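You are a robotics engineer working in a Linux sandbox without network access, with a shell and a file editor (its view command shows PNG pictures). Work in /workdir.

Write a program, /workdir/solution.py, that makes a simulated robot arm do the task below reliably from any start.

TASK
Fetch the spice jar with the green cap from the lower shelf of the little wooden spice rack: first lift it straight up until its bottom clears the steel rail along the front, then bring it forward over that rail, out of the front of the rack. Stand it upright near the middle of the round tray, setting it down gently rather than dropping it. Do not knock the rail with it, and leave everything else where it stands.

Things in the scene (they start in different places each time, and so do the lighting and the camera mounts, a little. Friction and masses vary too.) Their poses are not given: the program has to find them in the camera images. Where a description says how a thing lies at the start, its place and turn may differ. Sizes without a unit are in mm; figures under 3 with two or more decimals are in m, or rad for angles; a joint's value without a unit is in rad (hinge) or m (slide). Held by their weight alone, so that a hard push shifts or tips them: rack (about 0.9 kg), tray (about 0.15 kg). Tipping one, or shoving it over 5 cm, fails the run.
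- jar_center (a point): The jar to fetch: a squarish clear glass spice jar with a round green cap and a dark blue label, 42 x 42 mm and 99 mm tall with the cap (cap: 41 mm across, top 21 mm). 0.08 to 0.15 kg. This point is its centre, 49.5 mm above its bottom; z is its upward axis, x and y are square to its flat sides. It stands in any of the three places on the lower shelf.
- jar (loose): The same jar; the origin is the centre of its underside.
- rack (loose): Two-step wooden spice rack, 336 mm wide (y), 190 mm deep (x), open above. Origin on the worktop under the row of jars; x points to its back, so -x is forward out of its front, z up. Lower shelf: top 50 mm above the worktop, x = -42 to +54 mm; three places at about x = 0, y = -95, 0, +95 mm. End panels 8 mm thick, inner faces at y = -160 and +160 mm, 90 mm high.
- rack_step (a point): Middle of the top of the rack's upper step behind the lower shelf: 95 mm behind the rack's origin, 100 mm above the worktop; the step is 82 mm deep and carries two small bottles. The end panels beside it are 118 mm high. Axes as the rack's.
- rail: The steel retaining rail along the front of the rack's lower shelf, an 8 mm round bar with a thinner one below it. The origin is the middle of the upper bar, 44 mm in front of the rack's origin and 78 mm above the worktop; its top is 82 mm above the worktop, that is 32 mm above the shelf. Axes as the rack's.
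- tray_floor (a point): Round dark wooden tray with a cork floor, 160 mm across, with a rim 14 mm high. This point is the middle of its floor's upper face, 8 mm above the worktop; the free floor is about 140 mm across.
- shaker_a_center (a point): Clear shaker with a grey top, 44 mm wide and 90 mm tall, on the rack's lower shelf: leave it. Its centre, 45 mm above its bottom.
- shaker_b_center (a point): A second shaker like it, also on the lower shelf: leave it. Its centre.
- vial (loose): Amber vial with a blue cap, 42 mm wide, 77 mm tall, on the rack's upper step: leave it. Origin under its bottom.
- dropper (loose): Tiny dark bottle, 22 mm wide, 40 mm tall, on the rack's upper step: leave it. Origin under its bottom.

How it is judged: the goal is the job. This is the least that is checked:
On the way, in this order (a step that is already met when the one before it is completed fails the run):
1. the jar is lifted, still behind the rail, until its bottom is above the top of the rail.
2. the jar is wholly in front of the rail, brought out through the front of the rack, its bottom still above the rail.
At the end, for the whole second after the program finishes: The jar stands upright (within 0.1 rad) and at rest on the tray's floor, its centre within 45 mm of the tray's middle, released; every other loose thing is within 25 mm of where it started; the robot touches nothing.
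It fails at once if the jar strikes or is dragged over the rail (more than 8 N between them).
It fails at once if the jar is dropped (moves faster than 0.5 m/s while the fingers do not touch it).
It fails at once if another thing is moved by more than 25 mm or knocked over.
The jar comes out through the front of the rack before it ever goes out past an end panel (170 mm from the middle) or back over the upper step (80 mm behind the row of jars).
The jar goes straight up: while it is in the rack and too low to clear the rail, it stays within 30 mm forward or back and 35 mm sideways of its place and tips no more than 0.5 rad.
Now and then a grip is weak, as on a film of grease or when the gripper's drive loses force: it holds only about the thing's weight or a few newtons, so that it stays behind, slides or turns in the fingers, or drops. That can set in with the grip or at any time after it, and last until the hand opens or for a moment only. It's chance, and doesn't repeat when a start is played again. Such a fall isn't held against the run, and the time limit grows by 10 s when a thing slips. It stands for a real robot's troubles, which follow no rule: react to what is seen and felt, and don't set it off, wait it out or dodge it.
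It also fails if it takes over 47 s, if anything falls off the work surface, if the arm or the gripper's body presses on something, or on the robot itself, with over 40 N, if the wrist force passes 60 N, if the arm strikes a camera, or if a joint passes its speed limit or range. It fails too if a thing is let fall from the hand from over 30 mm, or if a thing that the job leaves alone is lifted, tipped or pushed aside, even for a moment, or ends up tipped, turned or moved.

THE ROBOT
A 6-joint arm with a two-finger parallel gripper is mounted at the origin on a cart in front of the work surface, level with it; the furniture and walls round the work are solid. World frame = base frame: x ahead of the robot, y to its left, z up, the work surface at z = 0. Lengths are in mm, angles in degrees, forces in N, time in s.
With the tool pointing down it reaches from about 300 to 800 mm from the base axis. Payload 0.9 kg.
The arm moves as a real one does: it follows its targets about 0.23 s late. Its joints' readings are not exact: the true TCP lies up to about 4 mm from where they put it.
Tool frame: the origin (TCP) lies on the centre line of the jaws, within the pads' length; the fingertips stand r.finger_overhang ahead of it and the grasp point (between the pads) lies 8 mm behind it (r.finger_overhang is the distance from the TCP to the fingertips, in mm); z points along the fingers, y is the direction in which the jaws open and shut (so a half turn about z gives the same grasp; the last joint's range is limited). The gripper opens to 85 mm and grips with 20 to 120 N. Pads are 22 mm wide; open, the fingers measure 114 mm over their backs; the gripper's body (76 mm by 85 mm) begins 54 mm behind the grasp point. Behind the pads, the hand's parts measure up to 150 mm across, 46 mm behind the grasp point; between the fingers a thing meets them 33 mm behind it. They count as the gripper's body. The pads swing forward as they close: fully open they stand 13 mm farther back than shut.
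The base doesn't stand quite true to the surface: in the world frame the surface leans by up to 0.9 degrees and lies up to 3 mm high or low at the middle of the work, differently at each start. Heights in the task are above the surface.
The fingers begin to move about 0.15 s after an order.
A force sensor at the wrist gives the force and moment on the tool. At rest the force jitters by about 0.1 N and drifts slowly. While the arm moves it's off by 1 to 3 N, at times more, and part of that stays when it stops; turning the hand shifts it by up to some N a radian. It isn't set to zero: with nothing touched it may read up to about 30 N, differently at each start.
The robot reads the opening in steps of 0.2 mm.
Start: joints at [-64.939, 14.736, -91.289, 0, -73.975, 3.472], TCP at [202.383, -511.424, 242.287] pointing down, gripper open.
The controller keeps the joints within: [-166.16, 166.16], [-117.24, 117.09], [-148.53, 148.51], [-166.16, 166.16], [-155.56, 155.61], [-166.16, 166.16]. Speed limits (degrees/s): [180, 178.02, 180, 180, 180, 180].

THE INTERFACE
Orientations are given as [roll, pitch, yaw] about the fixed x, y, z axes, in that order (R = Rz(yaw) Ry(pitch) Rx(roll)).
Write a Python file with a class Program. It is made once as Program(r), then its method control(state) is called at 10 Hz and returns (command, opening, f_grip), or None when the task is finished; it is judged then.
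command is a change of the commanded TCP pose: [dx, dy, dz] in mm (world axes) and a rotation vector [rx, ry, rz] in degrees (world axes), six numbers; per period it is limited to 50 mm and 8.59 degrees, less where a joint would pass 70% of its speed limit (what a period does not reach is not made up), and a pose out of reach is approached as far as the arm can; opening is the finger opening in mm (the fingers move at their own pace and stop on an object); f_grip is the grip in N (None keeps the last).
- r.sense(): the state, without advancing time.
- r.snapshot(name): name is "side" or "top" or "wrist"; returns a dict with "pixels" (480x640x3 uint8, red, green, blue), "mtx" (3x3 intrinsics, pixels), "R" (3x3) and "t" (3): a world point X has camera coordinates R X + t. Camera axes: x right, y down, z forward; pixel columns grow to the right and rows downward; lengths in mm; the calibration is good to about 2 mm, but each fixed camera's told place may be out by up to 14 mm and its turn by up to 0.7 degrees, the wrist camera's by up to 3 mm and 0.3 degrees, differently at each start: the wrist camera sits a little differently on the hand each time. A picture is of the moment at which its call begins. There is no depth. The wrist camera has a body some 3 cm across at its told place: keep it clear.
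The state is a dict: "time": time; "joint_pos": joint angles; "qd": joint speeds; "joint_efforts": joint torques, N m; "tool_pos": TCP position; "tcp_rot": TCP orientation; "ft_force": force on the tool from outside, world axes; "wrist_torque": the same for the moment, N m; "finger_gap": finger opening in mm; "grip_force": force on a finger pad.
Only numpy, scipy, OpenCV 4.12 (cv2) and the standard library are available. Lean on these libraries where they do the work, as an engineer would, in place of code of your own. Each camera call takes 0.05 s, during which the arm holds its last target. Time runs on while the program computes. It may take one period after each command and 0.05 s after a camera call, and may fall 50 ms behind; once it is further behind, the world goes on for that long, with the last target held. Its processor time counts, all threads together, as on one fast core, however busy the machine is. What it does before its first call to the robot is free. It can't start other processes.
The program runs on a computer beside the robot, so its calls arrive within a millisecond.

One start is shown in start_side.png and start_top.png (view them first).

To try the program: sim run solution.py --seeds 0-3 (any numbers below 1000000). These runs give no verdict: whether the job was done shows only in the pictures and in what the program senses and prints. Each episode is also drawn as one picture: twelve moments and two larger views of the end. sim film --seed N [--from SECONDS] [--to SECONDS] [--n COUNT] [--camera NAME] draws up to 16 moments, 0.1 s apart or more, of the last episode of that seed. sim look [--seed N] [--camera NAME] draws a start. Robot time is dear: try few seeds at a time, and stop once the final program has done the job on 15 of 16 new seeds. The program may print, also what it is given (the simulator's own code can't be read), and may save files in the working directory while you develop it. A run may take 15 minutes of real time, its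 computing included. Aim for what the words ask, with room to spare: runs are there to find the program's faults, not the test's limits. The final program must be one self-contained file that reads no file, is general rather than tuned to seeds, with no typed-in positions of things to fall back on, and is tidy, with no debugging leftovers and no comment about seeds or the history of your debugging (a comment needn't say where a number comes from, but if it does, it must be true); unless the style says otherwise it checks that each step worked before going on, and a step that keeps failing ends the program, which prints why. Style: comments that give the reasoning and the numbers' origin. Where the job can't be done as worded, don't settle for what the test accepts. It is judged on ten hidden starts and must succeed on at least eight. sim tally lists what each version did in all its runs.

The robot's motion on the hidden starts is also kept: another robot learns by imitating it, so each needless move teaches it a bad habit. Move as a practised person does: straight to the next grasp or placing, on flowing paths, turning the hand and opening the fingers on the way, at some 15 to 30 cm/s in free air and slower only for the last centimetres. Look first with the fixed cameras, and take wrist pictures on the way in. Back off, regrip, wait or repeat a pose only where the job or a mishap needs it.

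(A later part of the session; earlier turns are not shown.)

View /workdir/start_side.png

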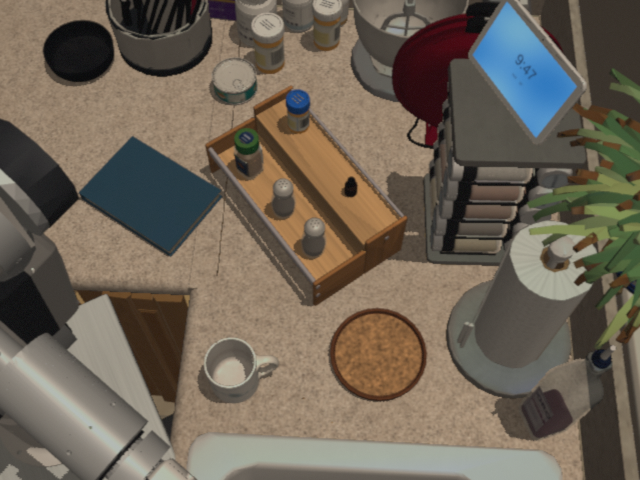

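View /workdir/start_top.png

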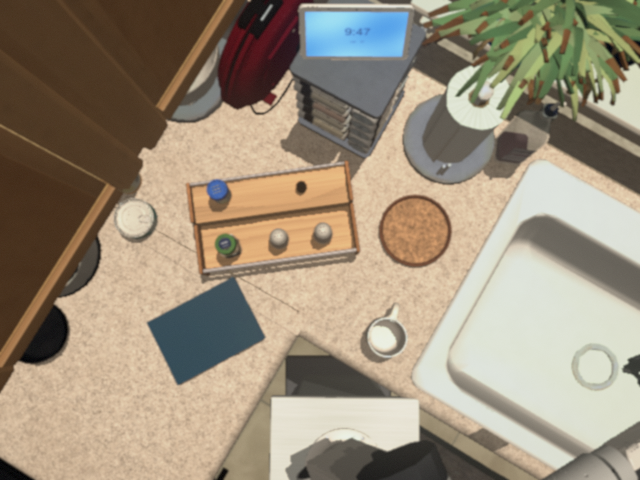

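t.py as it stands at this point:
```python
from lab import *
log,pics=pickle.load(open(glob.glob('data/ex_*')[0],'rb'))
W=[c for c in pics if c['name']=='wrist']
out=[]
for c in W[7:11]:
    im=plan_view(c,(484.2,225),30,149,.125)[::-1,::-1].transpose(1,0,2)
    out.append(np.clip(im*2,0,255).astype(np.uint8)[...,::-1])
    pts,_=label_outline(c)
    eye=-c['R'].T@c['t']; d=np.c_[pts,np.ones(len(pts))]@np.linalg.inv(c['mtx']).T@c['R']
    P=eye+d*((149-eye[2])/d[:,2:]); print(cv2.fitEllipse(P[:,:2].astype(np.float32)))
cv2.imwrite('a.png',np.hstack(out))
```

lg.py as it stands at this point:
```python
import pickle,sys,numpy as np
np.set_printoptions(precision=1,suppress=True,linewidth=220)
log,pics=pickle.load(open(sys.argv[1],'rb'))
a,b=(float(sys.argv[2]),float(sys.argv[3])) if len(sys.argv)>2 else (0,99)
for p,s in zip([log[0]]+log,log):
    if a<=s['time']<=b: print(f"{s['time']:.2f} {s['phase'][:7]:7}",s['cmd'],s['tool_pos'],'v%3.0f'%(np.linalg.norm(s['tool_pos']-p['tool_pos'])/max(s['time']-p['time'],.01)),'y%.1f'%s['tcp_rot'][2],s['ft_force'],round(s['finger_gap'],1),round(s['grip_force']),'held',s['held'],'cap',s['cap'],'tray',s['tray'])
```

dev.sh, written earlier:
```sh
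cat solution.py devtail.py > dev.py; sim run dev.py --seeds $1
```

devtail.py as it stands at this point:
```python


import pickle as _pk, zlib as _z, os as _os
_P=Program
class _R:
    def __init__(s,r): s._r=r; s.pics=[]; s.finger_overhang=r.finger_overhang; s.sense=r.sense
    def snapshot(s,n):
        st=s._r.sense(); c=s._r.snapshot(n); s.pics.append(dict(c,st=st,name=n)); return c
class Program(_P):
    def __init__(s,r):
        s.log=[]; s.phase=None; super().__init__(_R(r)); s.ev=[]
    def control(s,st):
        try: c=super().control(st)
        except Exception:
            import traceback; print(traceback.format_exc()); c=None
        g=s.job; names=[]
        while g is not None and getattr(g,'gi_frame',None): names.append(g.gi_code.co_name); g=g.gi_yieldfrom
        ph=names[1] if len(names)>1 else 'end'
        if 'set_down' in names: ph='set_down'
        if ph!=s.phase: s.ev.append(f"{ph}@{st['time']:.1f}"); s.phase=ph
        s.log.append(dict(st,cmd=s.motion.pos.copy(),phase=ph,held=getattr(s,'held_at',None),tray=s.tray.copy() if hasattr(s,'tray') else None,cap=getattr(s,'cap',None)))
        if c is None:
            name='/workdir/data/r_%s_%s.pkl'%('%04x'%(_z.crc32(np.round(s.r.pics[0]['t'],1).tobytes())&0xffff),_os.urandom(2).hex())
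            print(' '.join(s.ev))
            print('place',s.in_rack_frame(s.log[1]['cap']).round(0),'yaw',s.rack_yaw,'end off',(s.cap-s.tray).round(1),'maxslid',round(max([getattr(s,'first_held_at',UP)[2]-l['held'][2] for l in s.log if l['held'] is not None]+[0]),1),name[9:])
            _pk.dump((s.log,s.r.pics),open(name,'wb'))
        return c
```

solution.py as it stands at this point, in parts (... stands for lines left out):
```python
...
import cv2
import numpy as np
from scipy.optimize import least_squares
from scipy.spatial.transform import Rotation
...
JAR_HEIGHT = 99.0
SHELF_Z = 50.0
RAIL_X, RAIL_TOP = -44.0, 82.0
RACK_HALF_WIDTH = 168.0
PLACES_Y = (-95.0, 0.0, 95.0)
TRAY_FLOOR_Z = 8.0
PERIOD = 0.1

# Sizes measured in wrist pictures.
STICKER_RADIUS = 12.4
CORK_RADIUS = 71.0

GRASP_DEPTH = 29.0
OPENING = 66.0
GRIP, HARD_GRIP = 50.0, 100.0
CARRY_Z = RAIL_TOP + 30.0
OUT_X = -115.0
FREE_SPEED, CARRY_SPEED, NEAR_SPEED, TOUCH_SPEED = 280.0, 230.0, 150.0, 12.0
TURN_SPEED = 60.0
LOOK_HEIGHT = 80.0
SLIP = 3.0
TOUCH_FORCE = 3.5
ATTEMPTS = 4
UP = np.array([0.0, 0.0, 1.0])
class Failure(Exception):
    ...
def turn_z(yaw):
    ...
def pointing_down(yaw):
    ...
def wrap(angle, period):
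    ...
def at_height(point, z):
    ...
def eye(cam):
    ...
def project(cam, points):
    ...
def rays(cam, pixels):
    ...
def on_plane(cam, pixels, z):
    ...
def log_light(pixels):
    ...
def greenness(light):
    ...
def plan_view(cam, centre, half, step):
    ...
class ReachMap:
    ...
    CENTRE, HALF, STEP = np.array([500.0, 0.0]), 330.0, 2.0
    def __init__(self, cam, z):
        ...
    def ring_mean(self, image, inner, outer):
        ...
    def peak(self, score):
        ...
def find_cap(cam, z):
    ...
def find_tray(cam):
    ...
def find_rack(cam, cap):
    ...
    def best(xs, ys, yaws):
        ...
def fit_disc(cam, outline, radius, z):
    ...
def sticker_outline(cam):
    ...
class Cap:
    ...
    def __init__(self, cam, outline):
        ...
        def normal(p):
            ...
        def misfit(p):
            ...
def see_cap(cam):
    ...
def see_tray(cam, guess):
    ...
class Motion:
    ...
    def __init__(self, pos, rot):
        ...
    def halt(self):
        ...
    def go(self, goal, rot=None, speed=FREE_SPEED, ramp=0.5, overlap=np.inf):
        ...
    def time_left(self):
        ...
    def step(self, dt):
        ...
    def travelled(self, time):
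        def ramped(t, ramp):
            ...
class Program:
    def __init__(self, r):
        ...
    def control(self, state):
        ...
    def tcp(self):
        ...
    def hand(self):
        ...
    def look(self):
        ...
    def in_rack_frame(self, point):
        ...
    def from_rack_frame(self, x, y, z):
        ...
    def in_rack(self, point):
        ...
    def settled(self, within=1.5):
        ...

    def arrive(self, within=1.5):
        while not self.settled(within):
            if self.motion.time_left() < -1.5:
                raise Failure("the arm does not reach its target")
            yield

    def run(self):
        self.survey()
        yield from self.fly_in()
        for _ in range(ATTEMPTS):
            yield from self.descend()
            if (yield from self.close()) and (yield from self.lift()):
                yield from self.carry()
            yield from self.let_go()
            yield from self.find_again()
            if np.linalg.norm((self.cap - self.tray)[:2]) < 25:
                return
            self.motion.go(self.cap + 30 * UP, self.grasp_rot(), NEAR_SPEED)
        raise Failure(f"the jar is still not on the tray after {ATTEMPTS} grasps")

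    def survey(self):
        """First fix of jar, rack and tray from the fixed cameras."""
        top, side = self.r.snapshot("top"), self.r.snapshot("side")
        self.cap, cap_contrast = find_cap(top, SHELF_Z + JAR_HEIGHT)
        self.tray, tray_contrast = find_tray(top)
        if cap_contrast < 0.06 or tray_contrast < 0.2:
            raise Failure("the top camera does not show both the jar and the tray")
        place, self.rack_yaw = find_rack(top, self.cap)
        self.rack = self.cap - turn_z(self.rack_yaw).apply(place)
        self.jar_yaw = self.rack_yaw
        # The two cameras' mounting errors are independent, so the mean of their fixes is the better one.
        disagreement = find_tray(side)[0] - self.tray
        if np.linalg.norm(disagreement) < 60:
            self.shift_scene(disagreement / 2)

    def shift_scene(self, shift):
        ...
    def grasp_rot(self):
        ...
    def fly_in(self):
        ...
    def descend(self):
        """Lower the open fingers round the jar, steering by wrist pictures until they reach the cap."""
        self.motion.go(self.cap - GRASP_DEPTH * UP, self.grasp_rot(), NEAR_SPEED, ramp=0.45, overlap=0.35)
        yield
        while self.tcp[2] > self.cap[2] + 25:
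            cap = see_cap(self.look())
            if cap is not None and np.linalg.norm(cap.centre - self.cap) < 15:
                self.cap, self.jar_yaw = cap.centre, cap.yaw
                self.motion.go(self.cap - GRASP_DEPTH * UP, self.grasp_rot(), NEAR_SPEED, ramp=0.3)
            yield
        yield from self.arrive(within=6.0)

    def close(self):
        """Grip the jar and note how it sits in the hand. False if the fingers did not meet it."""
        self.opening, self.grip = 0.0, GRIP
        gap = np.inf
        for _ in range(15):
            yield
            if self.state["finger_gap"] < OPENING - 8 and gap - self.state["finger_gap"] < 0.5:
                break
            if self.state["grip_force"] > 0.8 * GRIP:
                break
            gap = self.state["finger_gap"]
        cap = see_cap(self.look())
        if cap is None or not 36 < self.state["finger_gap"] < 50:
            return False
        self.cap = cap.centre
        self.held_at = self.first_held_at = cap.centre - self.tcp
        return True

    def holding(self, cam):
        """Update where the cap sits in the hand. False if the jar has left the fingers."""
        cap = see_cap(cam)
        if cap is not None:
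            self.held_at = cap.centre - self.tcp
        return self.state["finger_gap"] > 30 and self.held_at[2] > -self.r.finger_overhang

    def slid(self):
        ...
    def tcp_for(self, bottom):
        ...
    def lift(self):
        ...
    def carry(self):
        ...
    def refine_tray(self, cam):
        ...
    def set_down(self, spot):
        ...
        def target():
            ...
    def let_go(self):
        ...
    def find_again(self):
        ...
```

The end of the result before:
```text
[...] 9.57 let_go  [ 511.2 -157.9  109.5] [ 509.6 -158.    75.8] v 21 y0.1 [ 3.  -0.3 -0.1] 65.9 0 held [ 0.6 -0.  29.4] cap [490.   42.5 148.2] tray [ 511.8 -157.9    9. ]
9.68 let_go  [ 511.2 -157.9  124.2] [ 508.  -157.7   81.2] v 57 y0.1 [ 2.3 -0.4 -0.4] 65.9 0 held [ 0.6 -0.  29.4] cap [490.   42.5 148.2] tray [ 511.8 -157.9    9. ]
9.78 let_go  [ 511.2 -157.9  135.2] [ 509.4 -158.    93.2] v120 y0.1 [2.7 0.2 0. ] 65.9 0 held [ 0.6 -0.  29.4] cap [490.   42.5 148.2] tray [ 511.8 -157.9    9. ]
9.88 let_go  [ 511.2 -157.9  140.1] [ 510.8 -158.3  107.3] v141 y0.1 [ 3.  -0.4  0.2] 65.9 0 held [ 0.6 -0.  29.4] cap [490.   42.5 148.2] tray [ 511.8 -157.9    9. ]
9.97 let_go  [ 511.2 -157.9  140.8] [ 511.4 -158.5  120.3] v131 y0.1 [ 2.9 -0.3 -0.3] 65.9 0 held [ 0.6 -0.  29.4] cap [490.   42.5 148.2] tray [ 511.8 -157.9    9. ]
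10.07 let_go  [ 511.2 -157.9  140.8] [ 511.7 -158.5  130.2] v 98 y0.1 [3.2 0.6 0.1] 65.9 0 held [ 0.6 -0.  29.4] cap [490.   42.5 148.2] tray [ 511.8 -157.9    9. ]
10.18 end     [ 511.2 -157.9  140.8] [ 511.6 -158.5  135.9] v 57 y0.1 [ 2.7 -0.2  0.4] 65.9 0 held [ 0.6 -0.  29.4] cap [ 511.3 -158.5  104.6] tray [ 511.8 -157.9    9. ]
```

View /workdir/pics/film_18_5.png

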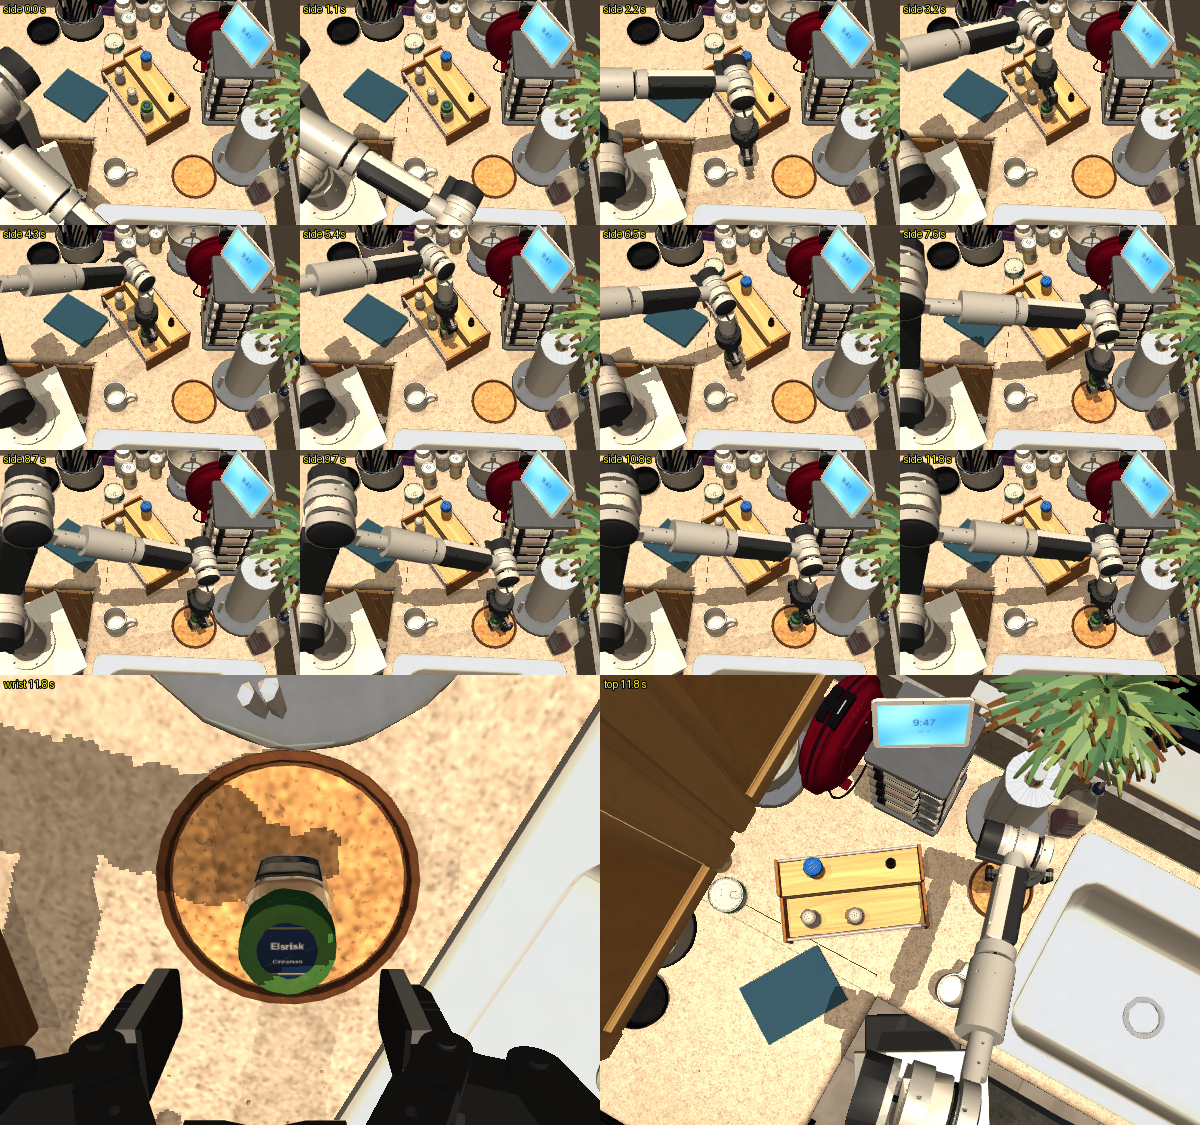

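```bash
cd /workdir; cat > t.py <<'E'
from solution import *
import pickle,glob
np.set_printoptions(precision=2,suppress=True,linewidth=200)
for f in glob.glob('data/r_*'):
    log,pics=pickle.load(open(f,'rb'))
    tc=[s['time'] for s in log if s['phase']=='close'][0]
    C=[(c,see_cap(c)) for c in pics if c['name']=='wrist' and c['st']['time']<tc]
    C=[(c,k) for c,k in C if k]
    s=least_squares(lambda p:np.concatenate([project(c,p).astype(float)*0+((p@c['R'].T+c['t'])@c['mtx'].T)[:2]/(p@c['R'].T+c['t'])[2]-project(c,k.centre) for c,k in C]),C[0][1].centre)
    print(f,s.x,s.fun.std().round(2),np.array([STICKER_RADIUS*np.linalg.norm(s.x-eye(c))/np.linalg.norm(k.centre-eye(c)) for c,k in C]))
    print('   yaw',np.array([k.yaw for c,k in C]),'tilt',np.array([k.tilt for c,k in C]))
    H=[see_cap(c) for c in pics if c['name']=='wrist' and c['st']['time']>tc]
    print('   held tilt',np.array([k.tilt for k in H[::4]]),H[3].normal, 'yaw-hand',H[3].yaw-log[-1]['tcp_rot'][2])
    T=[(c,see_tray(c,log[-1]['tray'])) for c in pics if c['name']=='wrist' and c['st']['time']>tc]
    T=[(c,k) for c,k in T if k is not None]
    s=least_squares(lambda p:np.concatenate([((p@c['R'].T+c['t'])@c['mtx'].T)[:2]/(p@c['R'].T+c['t'])[2]-project(c,k) for c,k in T]),T[0][1])
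    print('   tray',s.x,np.array([CORK_RADIUS*np.linalg.norm(s.x-eye(c))/np.linalg.norm(k-eye(c)) for c,k in T]))
    l=[s for s in log if s['phase']=='let_go'][0]; print('   bottom at touch',l['tool_pos'][2]+l['held'][2]-99,l['tray'][2])
# mug rim from two wrist views
log,pics=pickle.load(open(glob.glob('data/ex_*')[0],'rb'))
W=[c for c in pics if c['name']=='wrist']
for z in (60,70,80,90,100): print(z,on_plane(W[5],np.array([[361.5,305.]]),z),on_plane(W[6],np.array([[538,329.]]),z))
E
python3 t.py
```

```text
data/r_8d22_b601.pkl [485.44 227.7  149.73] 0.14 [12.26 12.27 12.21 12.27 12.26 12.26 12.31]
   yaw [-4.96 -4.92 -5.   -5.13 -5.02 -5.04 -4.83] tilt [2.16 3.16 3.44 2.44 2.32 1.89 1.62]
   held tilt [0.82 0.74 0.81 0.8  0.91 0.79 0.88 0.81] [-0.    0.01  1.  ] yaw-hand 0.07981655272790711
   tray [ 505.44 -167.61   10.13] [71.42 71.76 71.93 71.92 71.95 71.96 71.81 71.74 71.78 71.8  71.77]
   bottom at touch 10.411636694598158 12.540182571136143
data/r_5417_463b.pkl [474.04 199.09 151.74] 0.18 [11.9  11.98 12.03 12.06 12.15 12.14 12.15]
   yaw [-9.17 -9.33 -9.23 -8.87 -8.56 -8.1  -8.67] tilt [0.97 2.04 3.18 3.88 3.16 3.14 3.75]
   held tilt [1.33 1.21 1.17 1.24 1.45 1.28 1.44 1.32] [-0.01  0.01  1.  ] yaw-hand 0.014564047828983462
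   tray [ 538.49 -190.6     6.61] [70.94 71.3  71.37 71.38 71.31 71.2  71.18 71.1  71.09 71.12 71.31]
   bottom at touch 5.671656214154609 7.020777874679652
data/r_118f_0058.pkl [485.81  56.1  146.92] 0.22 [12.26 12.25 12.28 12.27 12.27 12.27 12.32]
   yaw [-4.83 -4.81 -5.11 -4.71 -4.18 -4.94 -3.8 ] tilt [2.65 3.24 3.29 3.26 2.77 2.84 2.51]
   held tilt [1.08 0.9  1.14 1.19 1.15 1.12 1.01] [-0.01  0.01  1.  ] yaw-hand 0.08887720810356692
   tray [ 538.28 -203.4     3.16] [71.33 71.72 71.89 72.   71.99 71.94 71.93 71.96 71.95 71.94 71.96]
   bottom at touch 3.4892405663221666 6.121751037336395
data/r_fab7_c8bb.pkl [489.61  42.63 148.06] 0.1 [12.29 12.27 12.27 12.25 12.26 12.26 12.3 ]
   yaw [-0.02 -0.18  0.07  0.05  0.05  0.13  0.07] tilt [4.1  3.59 4.17 4.22 4.23 3.73 3.14]
   held tilt [1.82 1.68 1.96 1.88 2.02 1.73 1.76] [-0.02  0.    1.  ] yaw-hand 0.5818064605057739
   tray [ 510.97 -157.94    6.84] [71.75 71.75 71.68 71.61 71.57 71.54 71.59 71.6  71.7  71.54]
   bottom at touch 6.629624592751625 8.965938549630096
60 [[299.89 -34.12  60.  ]] [[294.15 -49.47  60.  ]]
70 [[304.55 -35.44  70.  ]] [[300.5  -46.23  70.  ]]
80 [[309.21 -36.77  80.  ]] [[306.85 -42.98  80.  ]]
90 [[313.87 -38.09  90.  ]] [[313.21 -39.74  90.  ]]
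100 [[318.53 -39.41 100.  ]] [[319.56 -36.49 100.  ]]
```

```bash
cd /workdir; python3 - <<'E'
s=open('solution.py').read()
s=s.replace("STICKER_RADIUS = 12.4","STICKER_RADIUS = 12.27").replace("CORK_RADIUS = 71.0","CORK_RADIUS = 71.5").replace("CARRY_Z = RAIL_TOP + 30.0","CARRY_Z = 120.0").replace("OUT_X = -115.0","OUT_X, CORNER_X = -115.0, -98.0")
a=s.index("    def run(self):"); b=s.index("    def survey")
s=s[:a]+'''    def run(self):
        self.survey()
        yield from self.fly_in()
        for _ in range(ATTEMPTS):
            yield from self.descend()
            if (yield from self.close()) and (yield from self.lift()):
                yield from self.carry()
            yield from self.release()
            if not self.stands_between_fingers() or self.delivered():
                yield from self.withdraw()
                yield from self.find_again()
                if self.delivered():
                    return
        raise Failure(f"the jar is still not on the tray after {ATTEMPTS} grasps")

    def delivered(self):
        return np.linalg.norm((self.cap - self.tray)[:2]) < 25

'''+s[b:]
s=s.replace("yield from self.arrive(within=6.0)","yield from self.arrive(within=12.0)")
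s=s.replace("""        if cap is None or not 36 < self.state["finger_gap"] < 50:""","""        if cap is None or not 36 < self.state["finger_gap"] < 50 or self.grip_failing():""")
a=s.index("    def holding(self")
s=s[:a]+'''    def grip_failing(self):
        return self.state["grip_force"] < 0.6 * GRIP

    def holding(self, cam):
        """Update where the cap sits in the hand, and squeeze harder if it slips. False once the jar is out."""
        cap = see_cap(cam)
        if cap is not None:
            self.held_at = cap.centre - self.tcp
        if self.slid() > SLIP or self.grip_failing():
            self.grip = HARD_GRIP
        return self.state["finger_gap"] > 30 and self.held_at[2] > -self.r.finger_overhang

    def slid(self):
        return self.first_held_at[2] - self.held_at[2]

    def tcp_for(self, bottom):
        """Where the TCP has to be for the held jar's bottom to be at this point."""
        return bottom + JAR_HEIGHT * UP - self.held_at

    def lift(self):
        """Raise the jar straight up. If it slides, stand it back on its place and return False."""
        start = self.motion.goal
        rest = self.cap - JAR_HEIGHT * UP
        self.motion.go(at_height(start, self.tcp_for(self.rack + CARRY_Z * UP)[2]), speed=NEAR_SPEED, ramp=0.35)
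        while True:
            yield
            if not self.holding(self.look()):
                return False
            if self.slid() > SLIP:
                self.motion.halt()
                yield from self.set_down(rest)
                return False
            if self.motion.time_left() < 0.25 and self.tcp[2] > start[2] + 18:
                return True

    def carry(self):
        """Bring the jar out over the rail, round the rack's corner and down onto the tray."""
        x, y, _ = self.in_rack_frame(self.cap)
        side = np.sign(self.in_rack_frame(self.tray)[1])
        route = [self.from_rack_frame(OUT_X, y, CARRY_Z)] if self.in_rack(self.cap) else []
        if side * y < RACK_HALF_WIDTH:
            route.append(self.from_rack_frame(CORNER_X, side * RACK_HALF_WIDTH, CARRY_Z))
        route.append(at_height(self.tray, self.rack[2] + CARRY_Z))
        for point in route:
            self.motion.go(self.tcp_for(point), speed=CARRY_SPEED, ramp=0.45, overlap=0.45)
        made_up = self.slid()
        while self.motion.time_left() > 0.45:
            yield
            cam = self.look()
            if not self.holding(cam):
                return
            if self.slid() > made_up + SLIP:
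                self.motion.go(self.motion.goal + (self.slid() - made_up) * UP, ramp=0.2)
                made_up = self.slid()
            self.refine_tray(cam)
        yield from self.set_down(None)

    def refine_tray(self, cam):
        if np.linalg.norm((self.tcp - self.tray)[:2]) < 100:
            seen = see_tray(cam, self.tray)
            if seen is not None:
                self.tray = seen

    def set_down(self, spot):
        """Lower the jar onto the spot, by default the tray's middle, until the wrist feels it stand."""
        def target():
            return self.tcp_for(self.tray if spot is None else spot)

        forces = [self.state["ft_force"][2]]
        self.motion.go(target() + 4 * UP, speed=NEAR_SPEED, ramp=0.45, overlap=0.45)
        while self.motion.time_left() > 0.15:
            yield
            cam = self.look()
            if not self.holding(cam):
                return
            if spot is None:
                self.refine_tray(cam)
            forces.append(self.state["ft_force"][2])
            if self.motion.time_left() > 0.45 or np.linalg.norm(target() + 4 * UP - self.motion.goal) > 2:
                self.motion.go(target() + 4 * UP, speed=NEAR_SPEED, ramp=0.25)
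        contact, held_at = target(), self.held_at
        self.motion.go(contact - 15 * UP, speed=TOUCH_SPEED, ramp=0.1)
        while self.motion.time_left() > -0.4:
            yield
            forces.append(self.state["ft_force"][2])
            if forces[-1] - np.median(forces[-8:-1]) > TOUCH_FORCE:
                return
            if self.tcp[2] < contact[2] - 2:
                if not self.holding(self.look()) or self.held_at[2] > held_at[2] + 1.5:
                    return
        raise Failure("the jar finds nothing to stand on")

    def release(self):
        """Stop where the hand really is, which takes the pressure off, and open the fingers."""
        self.motion.halt()
        self.motion.go(at_height(self.motion.pos, self.tcp[2]), ramp=0.05)
        self.opening = OPENING
        for _ in range(15):
            yield
            if self.state["finger_gap"] > 44 and self.state["grip_force"] < 1:
                return
        raise Failure("the fingers do not open")

    def stands_between_fingers(self):
        cap = see_cap(self.look())
        if cap is None or cap.tilt > 10 or np.linalg.norm((cap.centre - self.motion.goal)[:2]) > 8:
            return False
        self.cap, self.jar_yaw = cap.centre, cap.yaw
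        return True

    def withdraw(self):
        self.motion.go(self.motion.goal + 60 * UP, speed=NEAR_SPEED, ramp=0.35)
        yield from self.arrive(within=10.0)

    def find_again(self):
        """See where the jar stands now."""
        cap = see_cap(self.look())
        if cap is None or cap.tilt > 15:
            self.r.snapshot("side"); self.r.snapshot("top")
            raise Failure("the jar is not standing in view")
        self.cap, self.jar_yaw = cap.centre, cap.yaw
        if not self.delivered():
            self.motion.go(self.cap + LOOK_HEIGHT * UP, self.grasp_rot())
        return
        yield
'''
open('solution.py','w').write(s)
E
sed -i "s/'place',s.in_rack_frame(s.log\[1\]\['cap'\]).round(0)/'place',s.in_rack_frame([l for l in s.log if l['phase']=='descend'][0]['cap']).round(0),'mingrip',min([round(l['grip_force']) for l in s.log if l['phase'] in ('lift','carry','set_down')]+[99])/" devtail.py
sh dev.sh 6-17
```

```text
seed 6: ran (11.53 s, 0.08 s of it while the program computed)
  peaks (forces smoothed over 0.04 s; joint_speed as a share of its limit): {'wrist_N': 13.87, 'joint_speed': 0.23}
  printed:
    fly_in@0.0 descend@2.8 close@4.2 lift@4.6 carry@5.2 set_down@7.3 release@9.1 withdraw@9.3 end@10.2
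    place [ 14.   2. 149.] mingrip 50 yaw 7.5 end off [-0.4 -0.9 98.3] maxslid 3.7 data/r_b519_1a4f.pkl
seed 7: ran (11.66 s, 0.06 s of it while the program computed)
  peaks (forces smoothed over 0.04 s; joint_speed as a share of its limit): {'wrist_N': 15.95, 'joint_speed': 0.23}
  printed:
    fly_in@0.0 descend@2.8 close@4.4 lift@4.8 carry@5.4 set_down@7.5 release@9.3 withdraw@9.5 end@10.3
    place [  0.   3. 149.] mingrip 50 yaw 4.0 end off [-0.1 -1.3 99. ] maxslid 0.3 data/r_0b50_114c.pkl
seed 8: ran (11.53 s, 0.08 s of it while the program computed)
  peaks (forces smoothed over 0.04 s; joint_speed as a share of its limit): {'wrist_N': 14.44, 'joint_speed': 0.23}
  printed:
    fly_in@0.0 descend@2.9 close@4.4 lift@4.8 carry@5.4 set_down@7.3 release@9.1 withdraw@9.3 end@10.2
    place [  7.  -1. 149.] mingrip 50 yaw 19.0 end off [-0.4 -1.4 98.2] maxslid 0.2 data/r_d84d_48f0.pkl
seed 9: ran (11.17 s, 0.07 s of it while the program computed)
  peaks (forces smoothed over 0.04 s; joint_speed as a share of its limit): {'wrist_N': 16.91, 'joint_speed': 0.22}
  printed:
    fly_in@0.0 descend@2.8 close@4.2 lift@4.6 carry@5.2 set_down@7.2 release@8.8 withdraw@9.0 end@9.8
    place [  2.  -8. 149.] mingrip 50 yaw 4.0 end off [-0.4 -0.2 99.7] maxslid 0.2 data/r_fe40_f4bd.pkl
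seed 10: ran (10.71 s, 0.06 s of it while the program computed)
  peaks (forces smoothed over 0.04 s; joint_speed as a share of its limit): {'wrist_N': 17.02, 'joint_speed': 0.23}
  printed:
    fly_in@0.0 descend@2.5 close@4.0 lift@4.4 carry@5.0 set_down@6.6 release@8.3 withdraw@8.5 end@9.4
    place [  3. -91. 149.] mingrip 50 yaw 2.0 end off [-0.1 -1.4 99.7] maxslid 0.2 data/r_7ce8_7837.pkl
seed 11: stopped at 8.95 s: the force at the wrist passed 60 N (8.95 s, 0.06 s of it while the program computed)
  peaks (forces smoothed over 0.04 s; joint_speed as a share of its limit): {'wrist_N': 62.99, 'joint_speed': 0.25}
seed 12: ran (11.67 s, 0.07 s of it while the program computed)
  peaks (forces smoothed over 0.04 s; joint_speed as a share of its limit): {'wrist_N': 19.04, 'joint_speed': 0.24}
  printed:
    fly_in@0.0 descend@2.9 close@4.4 lift@4.8 carry@5.4 set_down@7.5 release@9.3 withdraw@9.5 end@10.3
    place [ -1. -10. 149.] mingrip 50 yaw 2.5 end off [-0.2 -0.  98.8] maxslid 0.2 data/r_3a55_fbf2.pkl
seed 13: ran (12.08 s, 0.08 s of it while the program computed)
  peaks (forces smoothed over 0.04 s; joint_speed as a share of its limit): {'wrist_N': 22.35, 'joint_speed': 0.25}
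  printed:
    fly_in@0.0 descend@3.2 close@4.6 lift@5.0 carry@5.6 set_down@7.9 release@9.7 withdraw@9.9 end@10.7
    place [  4.  93. 149.] mingrip 50 yaw 16.0 end off [-0.2 -1.3 98.1] maxslid 0.1 data/r_08d5_ed5a.pkl
seed 14: ran (12.07 s, 0.07 s of it while the program computed)
  peaks (forces smoothed over 0.04 s; joint_speed as a share of its limit): {'wrist_N': 15.58, 'joint_speed': 0.24}
  printed:
    fly_in@0.0 descend@3.2 close@4.8 lift@5.2 carry@5.8 set_down@8.1 release@9.7 withdraw@9.9 end@10.7
    place [ -4.  88. 149.] mingrip 50 yaw 10.5 end off [-1.1 -0.1 99.1] maxslid 0.3 data/r_8f4e_00f9.pkl
seed 15: stopped at 7.87 s: the force at the wrist passed 60 N (7.87 s, 0.07 s of it while the program computed)
  peaks (forces smoothed over 0.04 s; joint_speed as a share of its limit): {'wrist_N': 62.8, 'joint_speed': 0.22}
seed 16: ran (11.25 s)
  peaks (forces smoothed over 0.04 s; joint_speed as a share of its limit): {'wrist_N': 21.57, 'joint_speed': 0.22}
  printed:
    fly_in@0.0 descend@2.6 close@4.1 lift@4.5 carry@5.1 set_down@7.0 release@8.8 withdraw@9.1 end@9.9
    place [  9. -11. 149.] mingrip 50 yaw 7.0 end off [-1.2 -1.2 97.8] maxslid 0.2 data/r_f69e_309d.pkl
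seed 17: ran (11.5 s, 0.05 s of it while the program computed)
  peaks (forces smoothed over 0.04 s; joint_speed as a share of its limit): {'wrist_N': 15.85, 'joint_speed': 0.23}
  printed:
    fly_in@0.0 descend@2.8 close@4.2 lift@4.6 carry@5.2 set_down@7.3 release@9.1 withdraw@9.3 end@10.2
    place [  1.  -4. 149.] mingrip 50 yaw 7.0 end off [-0.4 -1.4 98.2] maxslid 0.2 data/r_e5a5_8013.pkl
seed 6 drawn, picture: /workdir/pics/film_30_6.png
seed 7 drawn, picture: /workdir/pics/film_30_7.png
seed 8 drawn, picture: /workdir/pics/film_30_8.png
seed 9 drawn, picture: /workdir/pics/film_30_9.png
seed 10 drawn, picture: /workdir/pics/film_30_10.png
seed 11 drawn, picture: /workdir/pics/film_30_11.png
seed 12 drawn, picture: /workdir/pics/film_30_12.png
seed 13 drawn, picture: /workdir/pics/film_30_13.png
seed 14 drawn, picture: /workdir/pics/film_30_14.png
seed 15 drawn, picture: /workdir/pics/film_30_15.png
seed 16 drawn, picture: /workdir/pics/film_30_16.png
seed 17 drawn, picture: /workdir/pics/film_30_17.png
12 run
```

```bash
cd /workdir; sim film --seed 11 --from 6.6 --to 8.95 --n 16 --camera wrist; sim film --seed 15 --from 5.6 --to 7.87 --n 16 --camera wrist; python3 lg.py data/r_b519_1a4f.pkl 6.5 10 | cut -c1-150
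```

```text
picture: /workdir/pics/part_0_11.png
picture: /workdir/pics/part_1_15.png
6.58 carry   [383.5 -52.9 197.9] [363.   36.2 198.6] v205 y8.3 [-4.1  8.3 -0.7] 40.0 53 held [ 0.5 -0.9 24.8] cap [474.2 120.  156.5] tray [ 498.  -18
6.73 carry   [401.1 -81.3 199.6] [367.5   3.6 198.1] v219 y8.2 [-3.9  9.6 -0.4] 39.0 100 held [ 0.6 -0.9 24.6] cap [474.2 120.  156.5] tray [ 498.  -1
6.88 carry   [ 423.8 -107.2  199.6] [376.6 -28.3 199.2] v222 y8.2 [-4.4  7.9 -0.6] 39.0 100 held [ 0.6 -0.9 24.6] cap [474.2 120.  156.5] tray [ 498. 
7.03 carry   [ 446.9 -132.7  199.6] [390.5 -58.2 201. ] v220 y8.1 [-5.2  9.3 -0.3] 39.0 100 held [ 0.6 -0.9 24.6] cap [474.2 120.  156.5] tray [ 498. 
7.18 carry   [ 470.  -158.2  199.6] [409.3 -85.6 202.2] v222 y8.1 [-3.7  8.6 -0.6] 39.0 100 held [ 0.6 -0.8 24.6] cap [474.2 120.  156.5] tray [ 498. 
7.33 set_dow [ 488.5 -178.6  197.5] [ 431.6 -111.9  202.7] v229 y8.1 [-4.6  9.   0.3] 39.0 100 held [ 0.5 -0.8 24.5] cap [474.2 120.  156.5] tray [ 49
7.48 set_dow [ 496.2 -186.6  186.8] [ 454.4 -137.5  202.9] v229 y8.1 [-3.3  7.3 -0.7] 39.0 100 held [ 0.5 -0.8 24.5] cap [474.2 120.  156.5] tray [ 49
7.63 set_dow [ 496.5 -185.9  167.7] [ 474.6 -160.3  201.3] v203 y8.1 [-3.3  8.  -0.7] 39.0 100 held [ 0.5 -0.8 24.5] cap [474.2 120.  156.5] tray [ 49
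7.78 set_dow [ 496.6 -185.9  145.3] [ 486.6 -175.1  194.3] v135 y8.1 [-4.4  8.4  0.3] 39.0 100 held [ 0.7 -0.8 24.7] cap [474.2 120.  156.5] tray [ 49
7.93 set_dow [ 496.6 -186.   122.7] [ 493.4 -182.2  179.6] v118 y8.0 [-4.2  8.4  0.1] 39.0 100 held [ 0.6 -0.8 24.6] cap [474.2 120.  156.5] tray [ 49
8.08 set_dow [ 496.8 -186.   103.5] [ 497.8 -185.4  161.6] v125 y8.0 [-4.   7.7 -0.3] 39.0 100 held [ 0.4 -0.8 24.4] cap [474.2 120.  156.5] tray [ 49
8.23 set_dow [ 496.9 -186.    94.5] [ 497.5 -186.   139. ] v151 y8.0 [-3.4  8.5 -0.8] 39.0 100 held [ 0.6 -0.8 24.5] cap [474.2 120.  156.5] tray [ 49
8.38 set_dow [ 496.9 -186.    92.3] [ 497.2 -186.3  118.1] v139 y8.0 [-4.9  8.  -0.5] 39.0 100 held [ 0.7 -0.8 24.6] cap [474.2 120.  156.5] tray [ 49
8.53 set_dow [ 496.9 -186.    91.1] [ 497.  -186.4  103.8] v 95 y8.0 [-4.3  8.8 -0.4] 39.0 100 held [ 0.7 -0.8 24.6] cap [474.2 120.  156.5] tray [ 49
8.63 set_dow [ 496.9 -186.    89.9] [ 497.  -186.4   98.5] v 53 y8.0 [-4.2  8.5 -0.6] 39.0 100 held [ 0.7 -0.8 24.6] cap [474.2 120.  156.5] tray [ 49
8.73 set_dow [ 496.9 -186.    88.7] [ 497.1 -186.4   95.3] v 32 y8.0 [-4.   8.6  0. ] 39.0 100 held [ 0.7 -0.8 24.6] cap [474.2 120.  156.5] tray [ 49
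8.83 set_dow [ 497.  -186.    87.5] [ 497.2 -186.5   93.2] v 22 y8.0 [-4.   8.5 -0.2] 39.0 100 held [ 0.7 -0.8 24.6] cap [474.2 120.  156.5] tray [ 49
8.93 set_dow [ 497.  -186.    86.3] [ 497.2 -186.5   91.4] v 17 y8.0 [-4.2  8.5 -0.3] 39.0 100 held [ 0.7 -0.8 24.6] cap [474.2 120.  156.5] tray [ 49
9.03 set_dow [ 497.  -186.    85.1] [ 497.1 -186.5   89.9] v 15 y8.0 [-3.9  8.7 -0.1] 39.0 100 held [ 0.7 -0.8 24.6] cap [474.2 120.  156.5] tray [ 49
9.13 release [ 497.  -186.    88.8] [ 497.3 -186.5   88.8] v 12 y8.0 [-3.6  9.8  8.2] 39.2 101 held [ 0.7 -0.8 24.6] cap [474.2 120.  156.5] tray [ 49
9.23 release [ 497.  -186.    88.8] [ 497.4 -186.5   88.7] v  1 y8.0 [-5.2 10.8 14.8] 39.2 102 held [ 0.7 -0.8 24.6] cap [474.2 120.  156.5] tray [ 49
9.33 withdra [ 497. -186.   92.] [ 497.4 -186.5   88.4] v  3 y8.0 [-3.5  8.3  1.4] 45.0 0 held [ 0.7 -0.8 24.6] cap [ 498.6 -187.5  113.6] tray [ 497.
9.48 withdra [ 497.  -186.   101.1] [ 497.4 -186.5   88.3] v  0 y8.0 [-3.8  8.2  0.9] 65.5 0 held [ 0.7 -0.8 24.6] cap [ 498.6 -187.5  113.6] tray [ 4
9.58 withdra [ 497. -186.  115.] [ 496.6 -186.3   88.3] v  8 y8.0 [-3.5  8.4  0.7] 65.9 0 held [ 0.7 -0.8 24.6] cap [ 498.6 -187.5  113.6] tray [ 497.
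9.68 withdra [ 497.  -186.   129.9] [ 494.3 -185.6   90.6] v 33 y8.0 [-4.3  8.6  0. ] 65.9 0 held [ 0.7 -0.8 24.6] cap [ 498.6 -187.5  113.6] tray [ 4
9.78 withdra [ 497.  -186.   141.8] [ 494.9 -185.7  100. ] v 94 y8.0 [-4.   8.7  1. ] 65.9 0 held [ 0.7 -0.8 24.6] cap [ 498.6 -187.5  113.6] tray [ 4
9.88 withdra [ 497.  -186.   147.7] [ 496.3 -186.1  113.3] v134 y8.0 [-3.9  9.1  0.8] 65.9 0 held [ 0.7 -0.8 24.6] cap [ 498.6 -187.5  113.6] tray [ 4
9.98 withdra [ 497.  -186.   148.8] [ 497.2 -186.3  126.5] v133 y8.0 [-4.1  8.8  0.6] 65.9 0 held [ 0.7 -0.8 24.6] cap [ 498.6 -187.5  113.6] tray [ 4
```

View /workdir/pics/part_0_11.png

View /workdir/pics/part_1_15.png

```bash
cd /workdir; python3 lg.py data/r_b519_1a4f.pkl 2.5 6.8 | cut -c1-170
```

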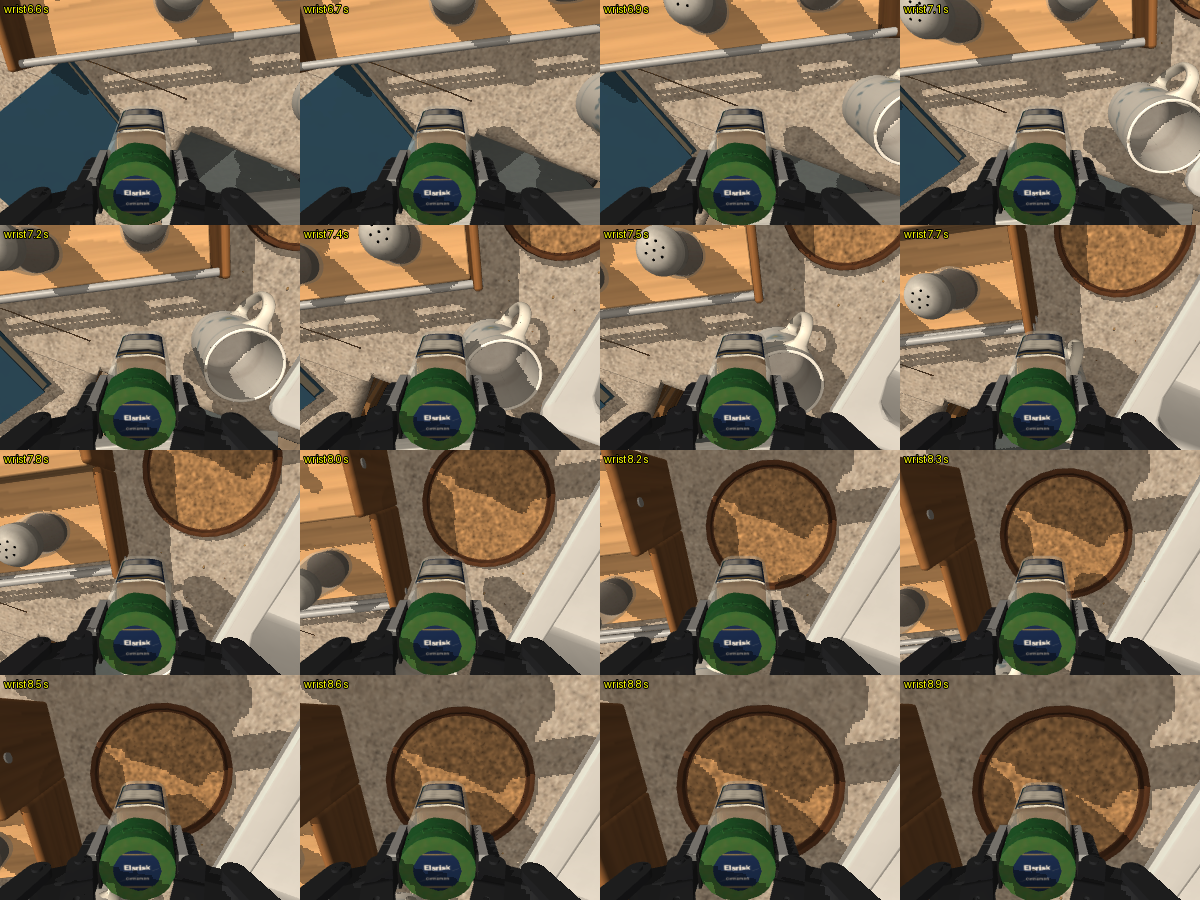

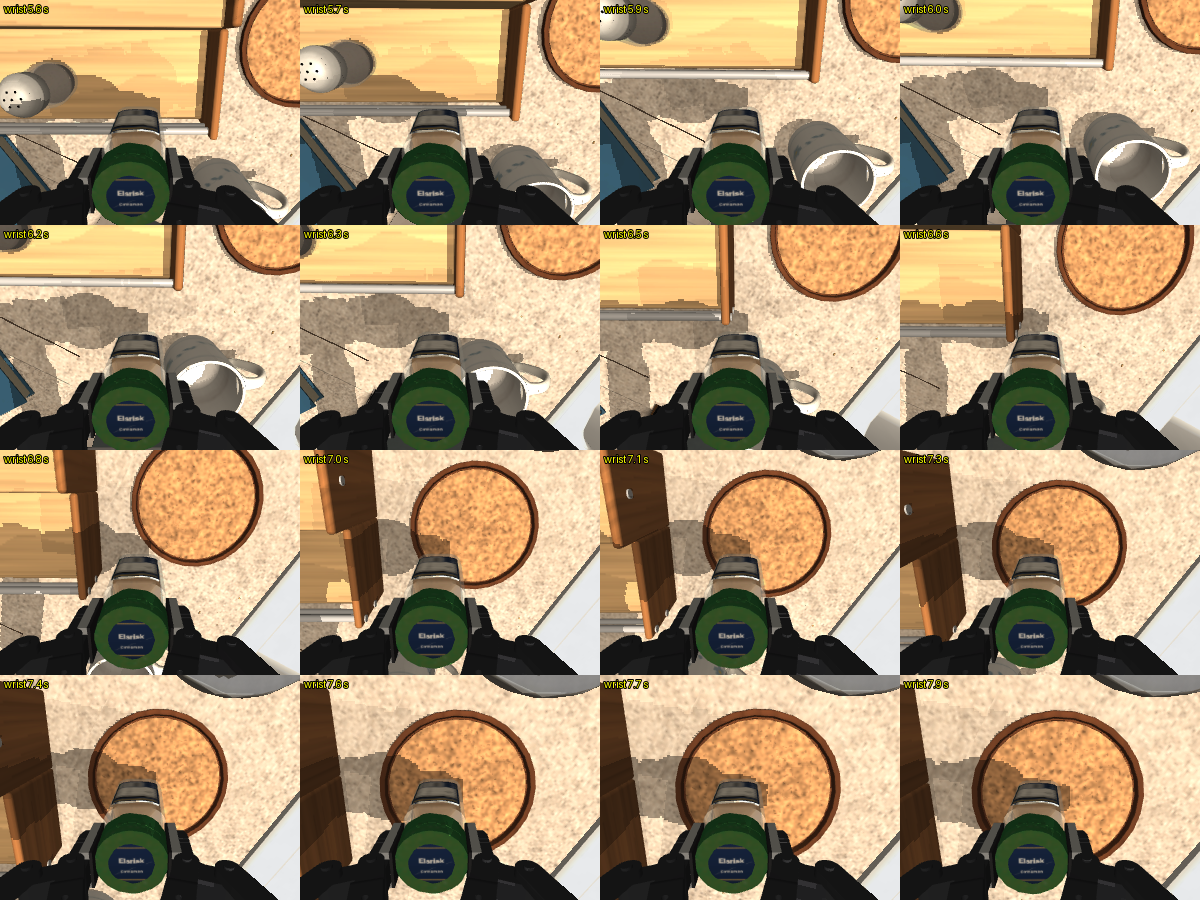

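```text
2.58 fly_in  [446.4  54.3 230.4] [409.8 -31.  233.9] v278 y-10.8 [-3.8  8.1  1.8] 65.9 0 held None cap [477. 125. 149.] tray [ 503. -185.    8.]
2.68 fly_in  [457.   78.7 229.9] [420.8  -5.5 233.6] v278 y-7.8 [-3.9  9.   0.8] 65.9 0 held None cap [477. 125. 149.] tray [ 503. -185.    8.]
2.78 descend [468.6 106.6 230. ] [431.8  20.  233.2] v278 y-4.7 [-3.9  7.3  0.9] 65.9 0 held None cap [472.  121.1 154.4] tray [ 498.  -188.9   13.4]
2.93 descend [472.4 119.2 231.3] [446.5  55.2 232.4] v254 y-0.5 [-4.4  8.3 -0. ] 65.9 0 held None cap [472.1 121.  154.5] tray [ 498.  -188.9   13.4]
3.08 descend [472.2 121.  223.6] [459.   85.  232.2] v215 y2.9 [-3.2  9.5  0.9] 65.9 0 held None cap [472.2 120.9 154.4] tray [ 498.  -188.9   13.4]
3.23 descend [472.2 120.9 204.4] [467.5 105.9 232.1] v151 y5.3 [-3.2  9.7  1.7] 65.9 0 held None cap [472.2 120.8 154.3] tray [ 498.  -188.9   13.4]
3.38 descend [472.2 120.8 181.8] [469.7 115.3 227.4] v 71 y6.4 [-4.8  8.4  1.1] 65.9 0 held None cap [472.3 120.8 154.4] tray [ 498.  -188.9   13.4]
3.53 descend [472.3 120.8 159.5] [473.7 119.4 216.7] v 81 y6.8 [-4.   8.1  1.1] 65.9 0 held None cap [472.6 120.8 155.2] tray [ 498.  -188.9   13.4]
3.68 descend [472.6 120.8 139.7] [473.1 120.1 196.4] v136 y6.9 [-4.7  8.8  0.9] 65.9 0 held None cap [473.  120.9 155.9] tray [ 498.  -188.9   13.4]
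3.83 descend [472.8 120.9 131.3] [473.  120.4 174.8] v144 y7.0 [-4.5  8.   0.9] 65.9 0 held None cap [473.  120.9 155.9] tray [ 498.  -188.9   13.4]
3.93 descend [472.9 120.9 127.6] [473.3 120.5 160.5] v143 y7.0 [-3.3  9.1  0.3] 65.9 0 held None cap [473.  120.9 155.9] tray [ 498.  -188.9   13.4]
4.03 descend [473.  120.9 126.9] [473.1 120.5 147.2] v132 y7.2 [-4.1  8.1  0.5] 65.9 0 held None cap [473.  120.9 155.9] tray [ 498.  -188.9   13.4]
4.13 descend [473.  120.9 126.9] [472.9 120.4 137.9] v 94 y7.4 [-4.   8.6  0.5] 65.9 0 held None cap [473.  120.9 155.9] tray [ 498.  -188.9   13.4]
4.23 close   [473.  120.9 126.9] [473.  120.5 132.6] v 53 y7.6 [-3.7  8.5  0.9] 65.9 0 held None cap [473.  120.9 155.9] tray [ 498.  -188.9   13.4]
4.33 close   [473.  120.9 126.9] [473.1 120.7 130.1] v 25 y7.8 [-4.   8.6  1.2] 65.9 0 held None cap [473.  120.9 155.9] tray [ 498.  -188.9   13.4]
4.43 close   [473.  120.9 126.9] [473.2 120.8 128.9] v 12 y7.9 [-4.   8.6  1. ] 60.3 0 held None cap [473.  120.9 155.9] tray [ 498.  -188.9   13.4]
4.53 close   [473.  120.9 126.9] [473.2 120.8 128.3] v  6 y7.9 [-4.2  8.1  0.8] 45.4 0 held None cap [473.  120.9 155.9] tray [ 498.  -188.9   13.4]
4.63 lift    [473.  120.9 130.2] [473.4 120.9 128.3] v  3 y7.9 [-4.7  9.1 11.9] 40.2 51 held [ 0.7 -0.9 28.2] cap [474.2 120.  156.5] tray [ 498.  -188.9   13.4]
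4.78 lift    [473.  120.9 145.8] [473.4 120.9 128.3] v  0 y7.9 [-4.7  9.  11.9] 40.2 51 held [ 0.8 -0.9 28.2] cap [474.2 120.  156.5] tray [ 498.  -188.9   13.4]
4.93 lift    [473.  120.9 168.2] [473.3 120.8 128.3] v  1 y7.9 [-3.   9.6  9.9] 40.2 51 held [ 0.7 -0.9 28.1] cap [474.2 120.  156.5] tray [ 498.  -188.9   13.4]
5.08 lift    [473.  120.9 188.1] [470.2 119.8 134.1] v 45 y7.9 [-3.9  8.2 -1.7] 40.2 50 held [ 1.3 -0.8 28.4] cap [474.2 120.  156.5] tray [ 498.  -188.9   13.4]
5.23 carry   [469.8 120.5 196. ] [472.5 120.5 154.2] v135 y7.9 [-4.1  8.4 -1.3] 40.2 50 held [ 0.9 -0.9 28.2] cap [474.2 120.  156.5] tray [ 498.  -188.9   13.4]
5.38 carry   [452.7 118.2 196.2] [473.3 120.8 174.8] v137 y7.9 [-3.3  8.6 -0.4] 40.2 50 held [ 0.8 -0.9 28.1] cap [474.2 120.  156.5] tray [ 498.  -188.9   13.4]
5.53 carry   [421.7 114.1 196.2] [471.2 120.4 188.1] v 90 y8.0 [-4.3  8.5 -0.4] 40.2 50 held [ 0.7 -0.9 28.1] cap [474.2 120.  156.5] tray [ 498.  -188.9   13.4]
5.68 carry   [387.5 109.5 196.2] [462.4 119.7 195.6] v 77 y8.0 [-3.1  8.8  0.6] 40.2 50 held [ 0.5 -1.  27.9] cap [474.2 120.  156.5] tray [ 498.  -188.9   13.4]
5.83 carry   [359.9 100.5 196.2] [439.3 116.6 197.2] v156 y8.0 [-3.7  8.4 -0.4] 40.2 50 held [ 0.7 -0.9 28.1] cap [474.2 120.  156.5] tray [ 498.  -188.9   13.4]
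5.98 carry   [350.9  78.5 196.2] [410.  112.7 198.6] v197 y8.0 [-3.9  9.5 -0.2] 40.2 50 held [ 0.6 -0.9 28. ] cap [474.2 120.  156.5] tray [ 498.  -188.9   13.4]
6.13 carry   [356.8  46.3 196.2] [381.3 105.6 199.2] v197 y8.1 [-4.1  8.   0.1] 40.2 50 held [ 0.6 -0.9 28. ] cap [474.2 120.  156.5] tray [ 498.  -188.9   13.4]
6.28 carry   [364.7  12.8 196.2] [363.3  91.8 199.3] v152 y8.4 [-5.   9.7  0.8] 40.2 50 held [ 0.5 -0.9 27.9] cap [474.2 120.  156.5] tray [ 498.  -188.9   13.4]
6.43 carry   [372.7 -20.8 196.2] [359.5  66.7 198.8] v169 y8.3 [-4.8 10.1 -0.4] 40.2 51 held [ 0.5 -0.9 27.9] cap [474.2 120.  156.5] tray [ 498.  -188.9   13.4]
6.58 carry   [383.5 -52.9 197.9] [363.   36.2 198.6] v205 y8.3 [-4.1  8.3 -0.7] 40.0 53 held [ 0.5 -0.9 24.8] cap [474.2 120.  156.5] tray [ 498.  -188.9   13.4]
6.73 carry   [401.1 -81.3 199.6] [367.5   3.6 198.1] v219 y8.2 [-3.9  9.6 -0.4] 39.0 100 held [ 0.6 -0.9 24.6] cap [474.2 120.  156.5] tray [ 498.  -188.9   13.4]
```

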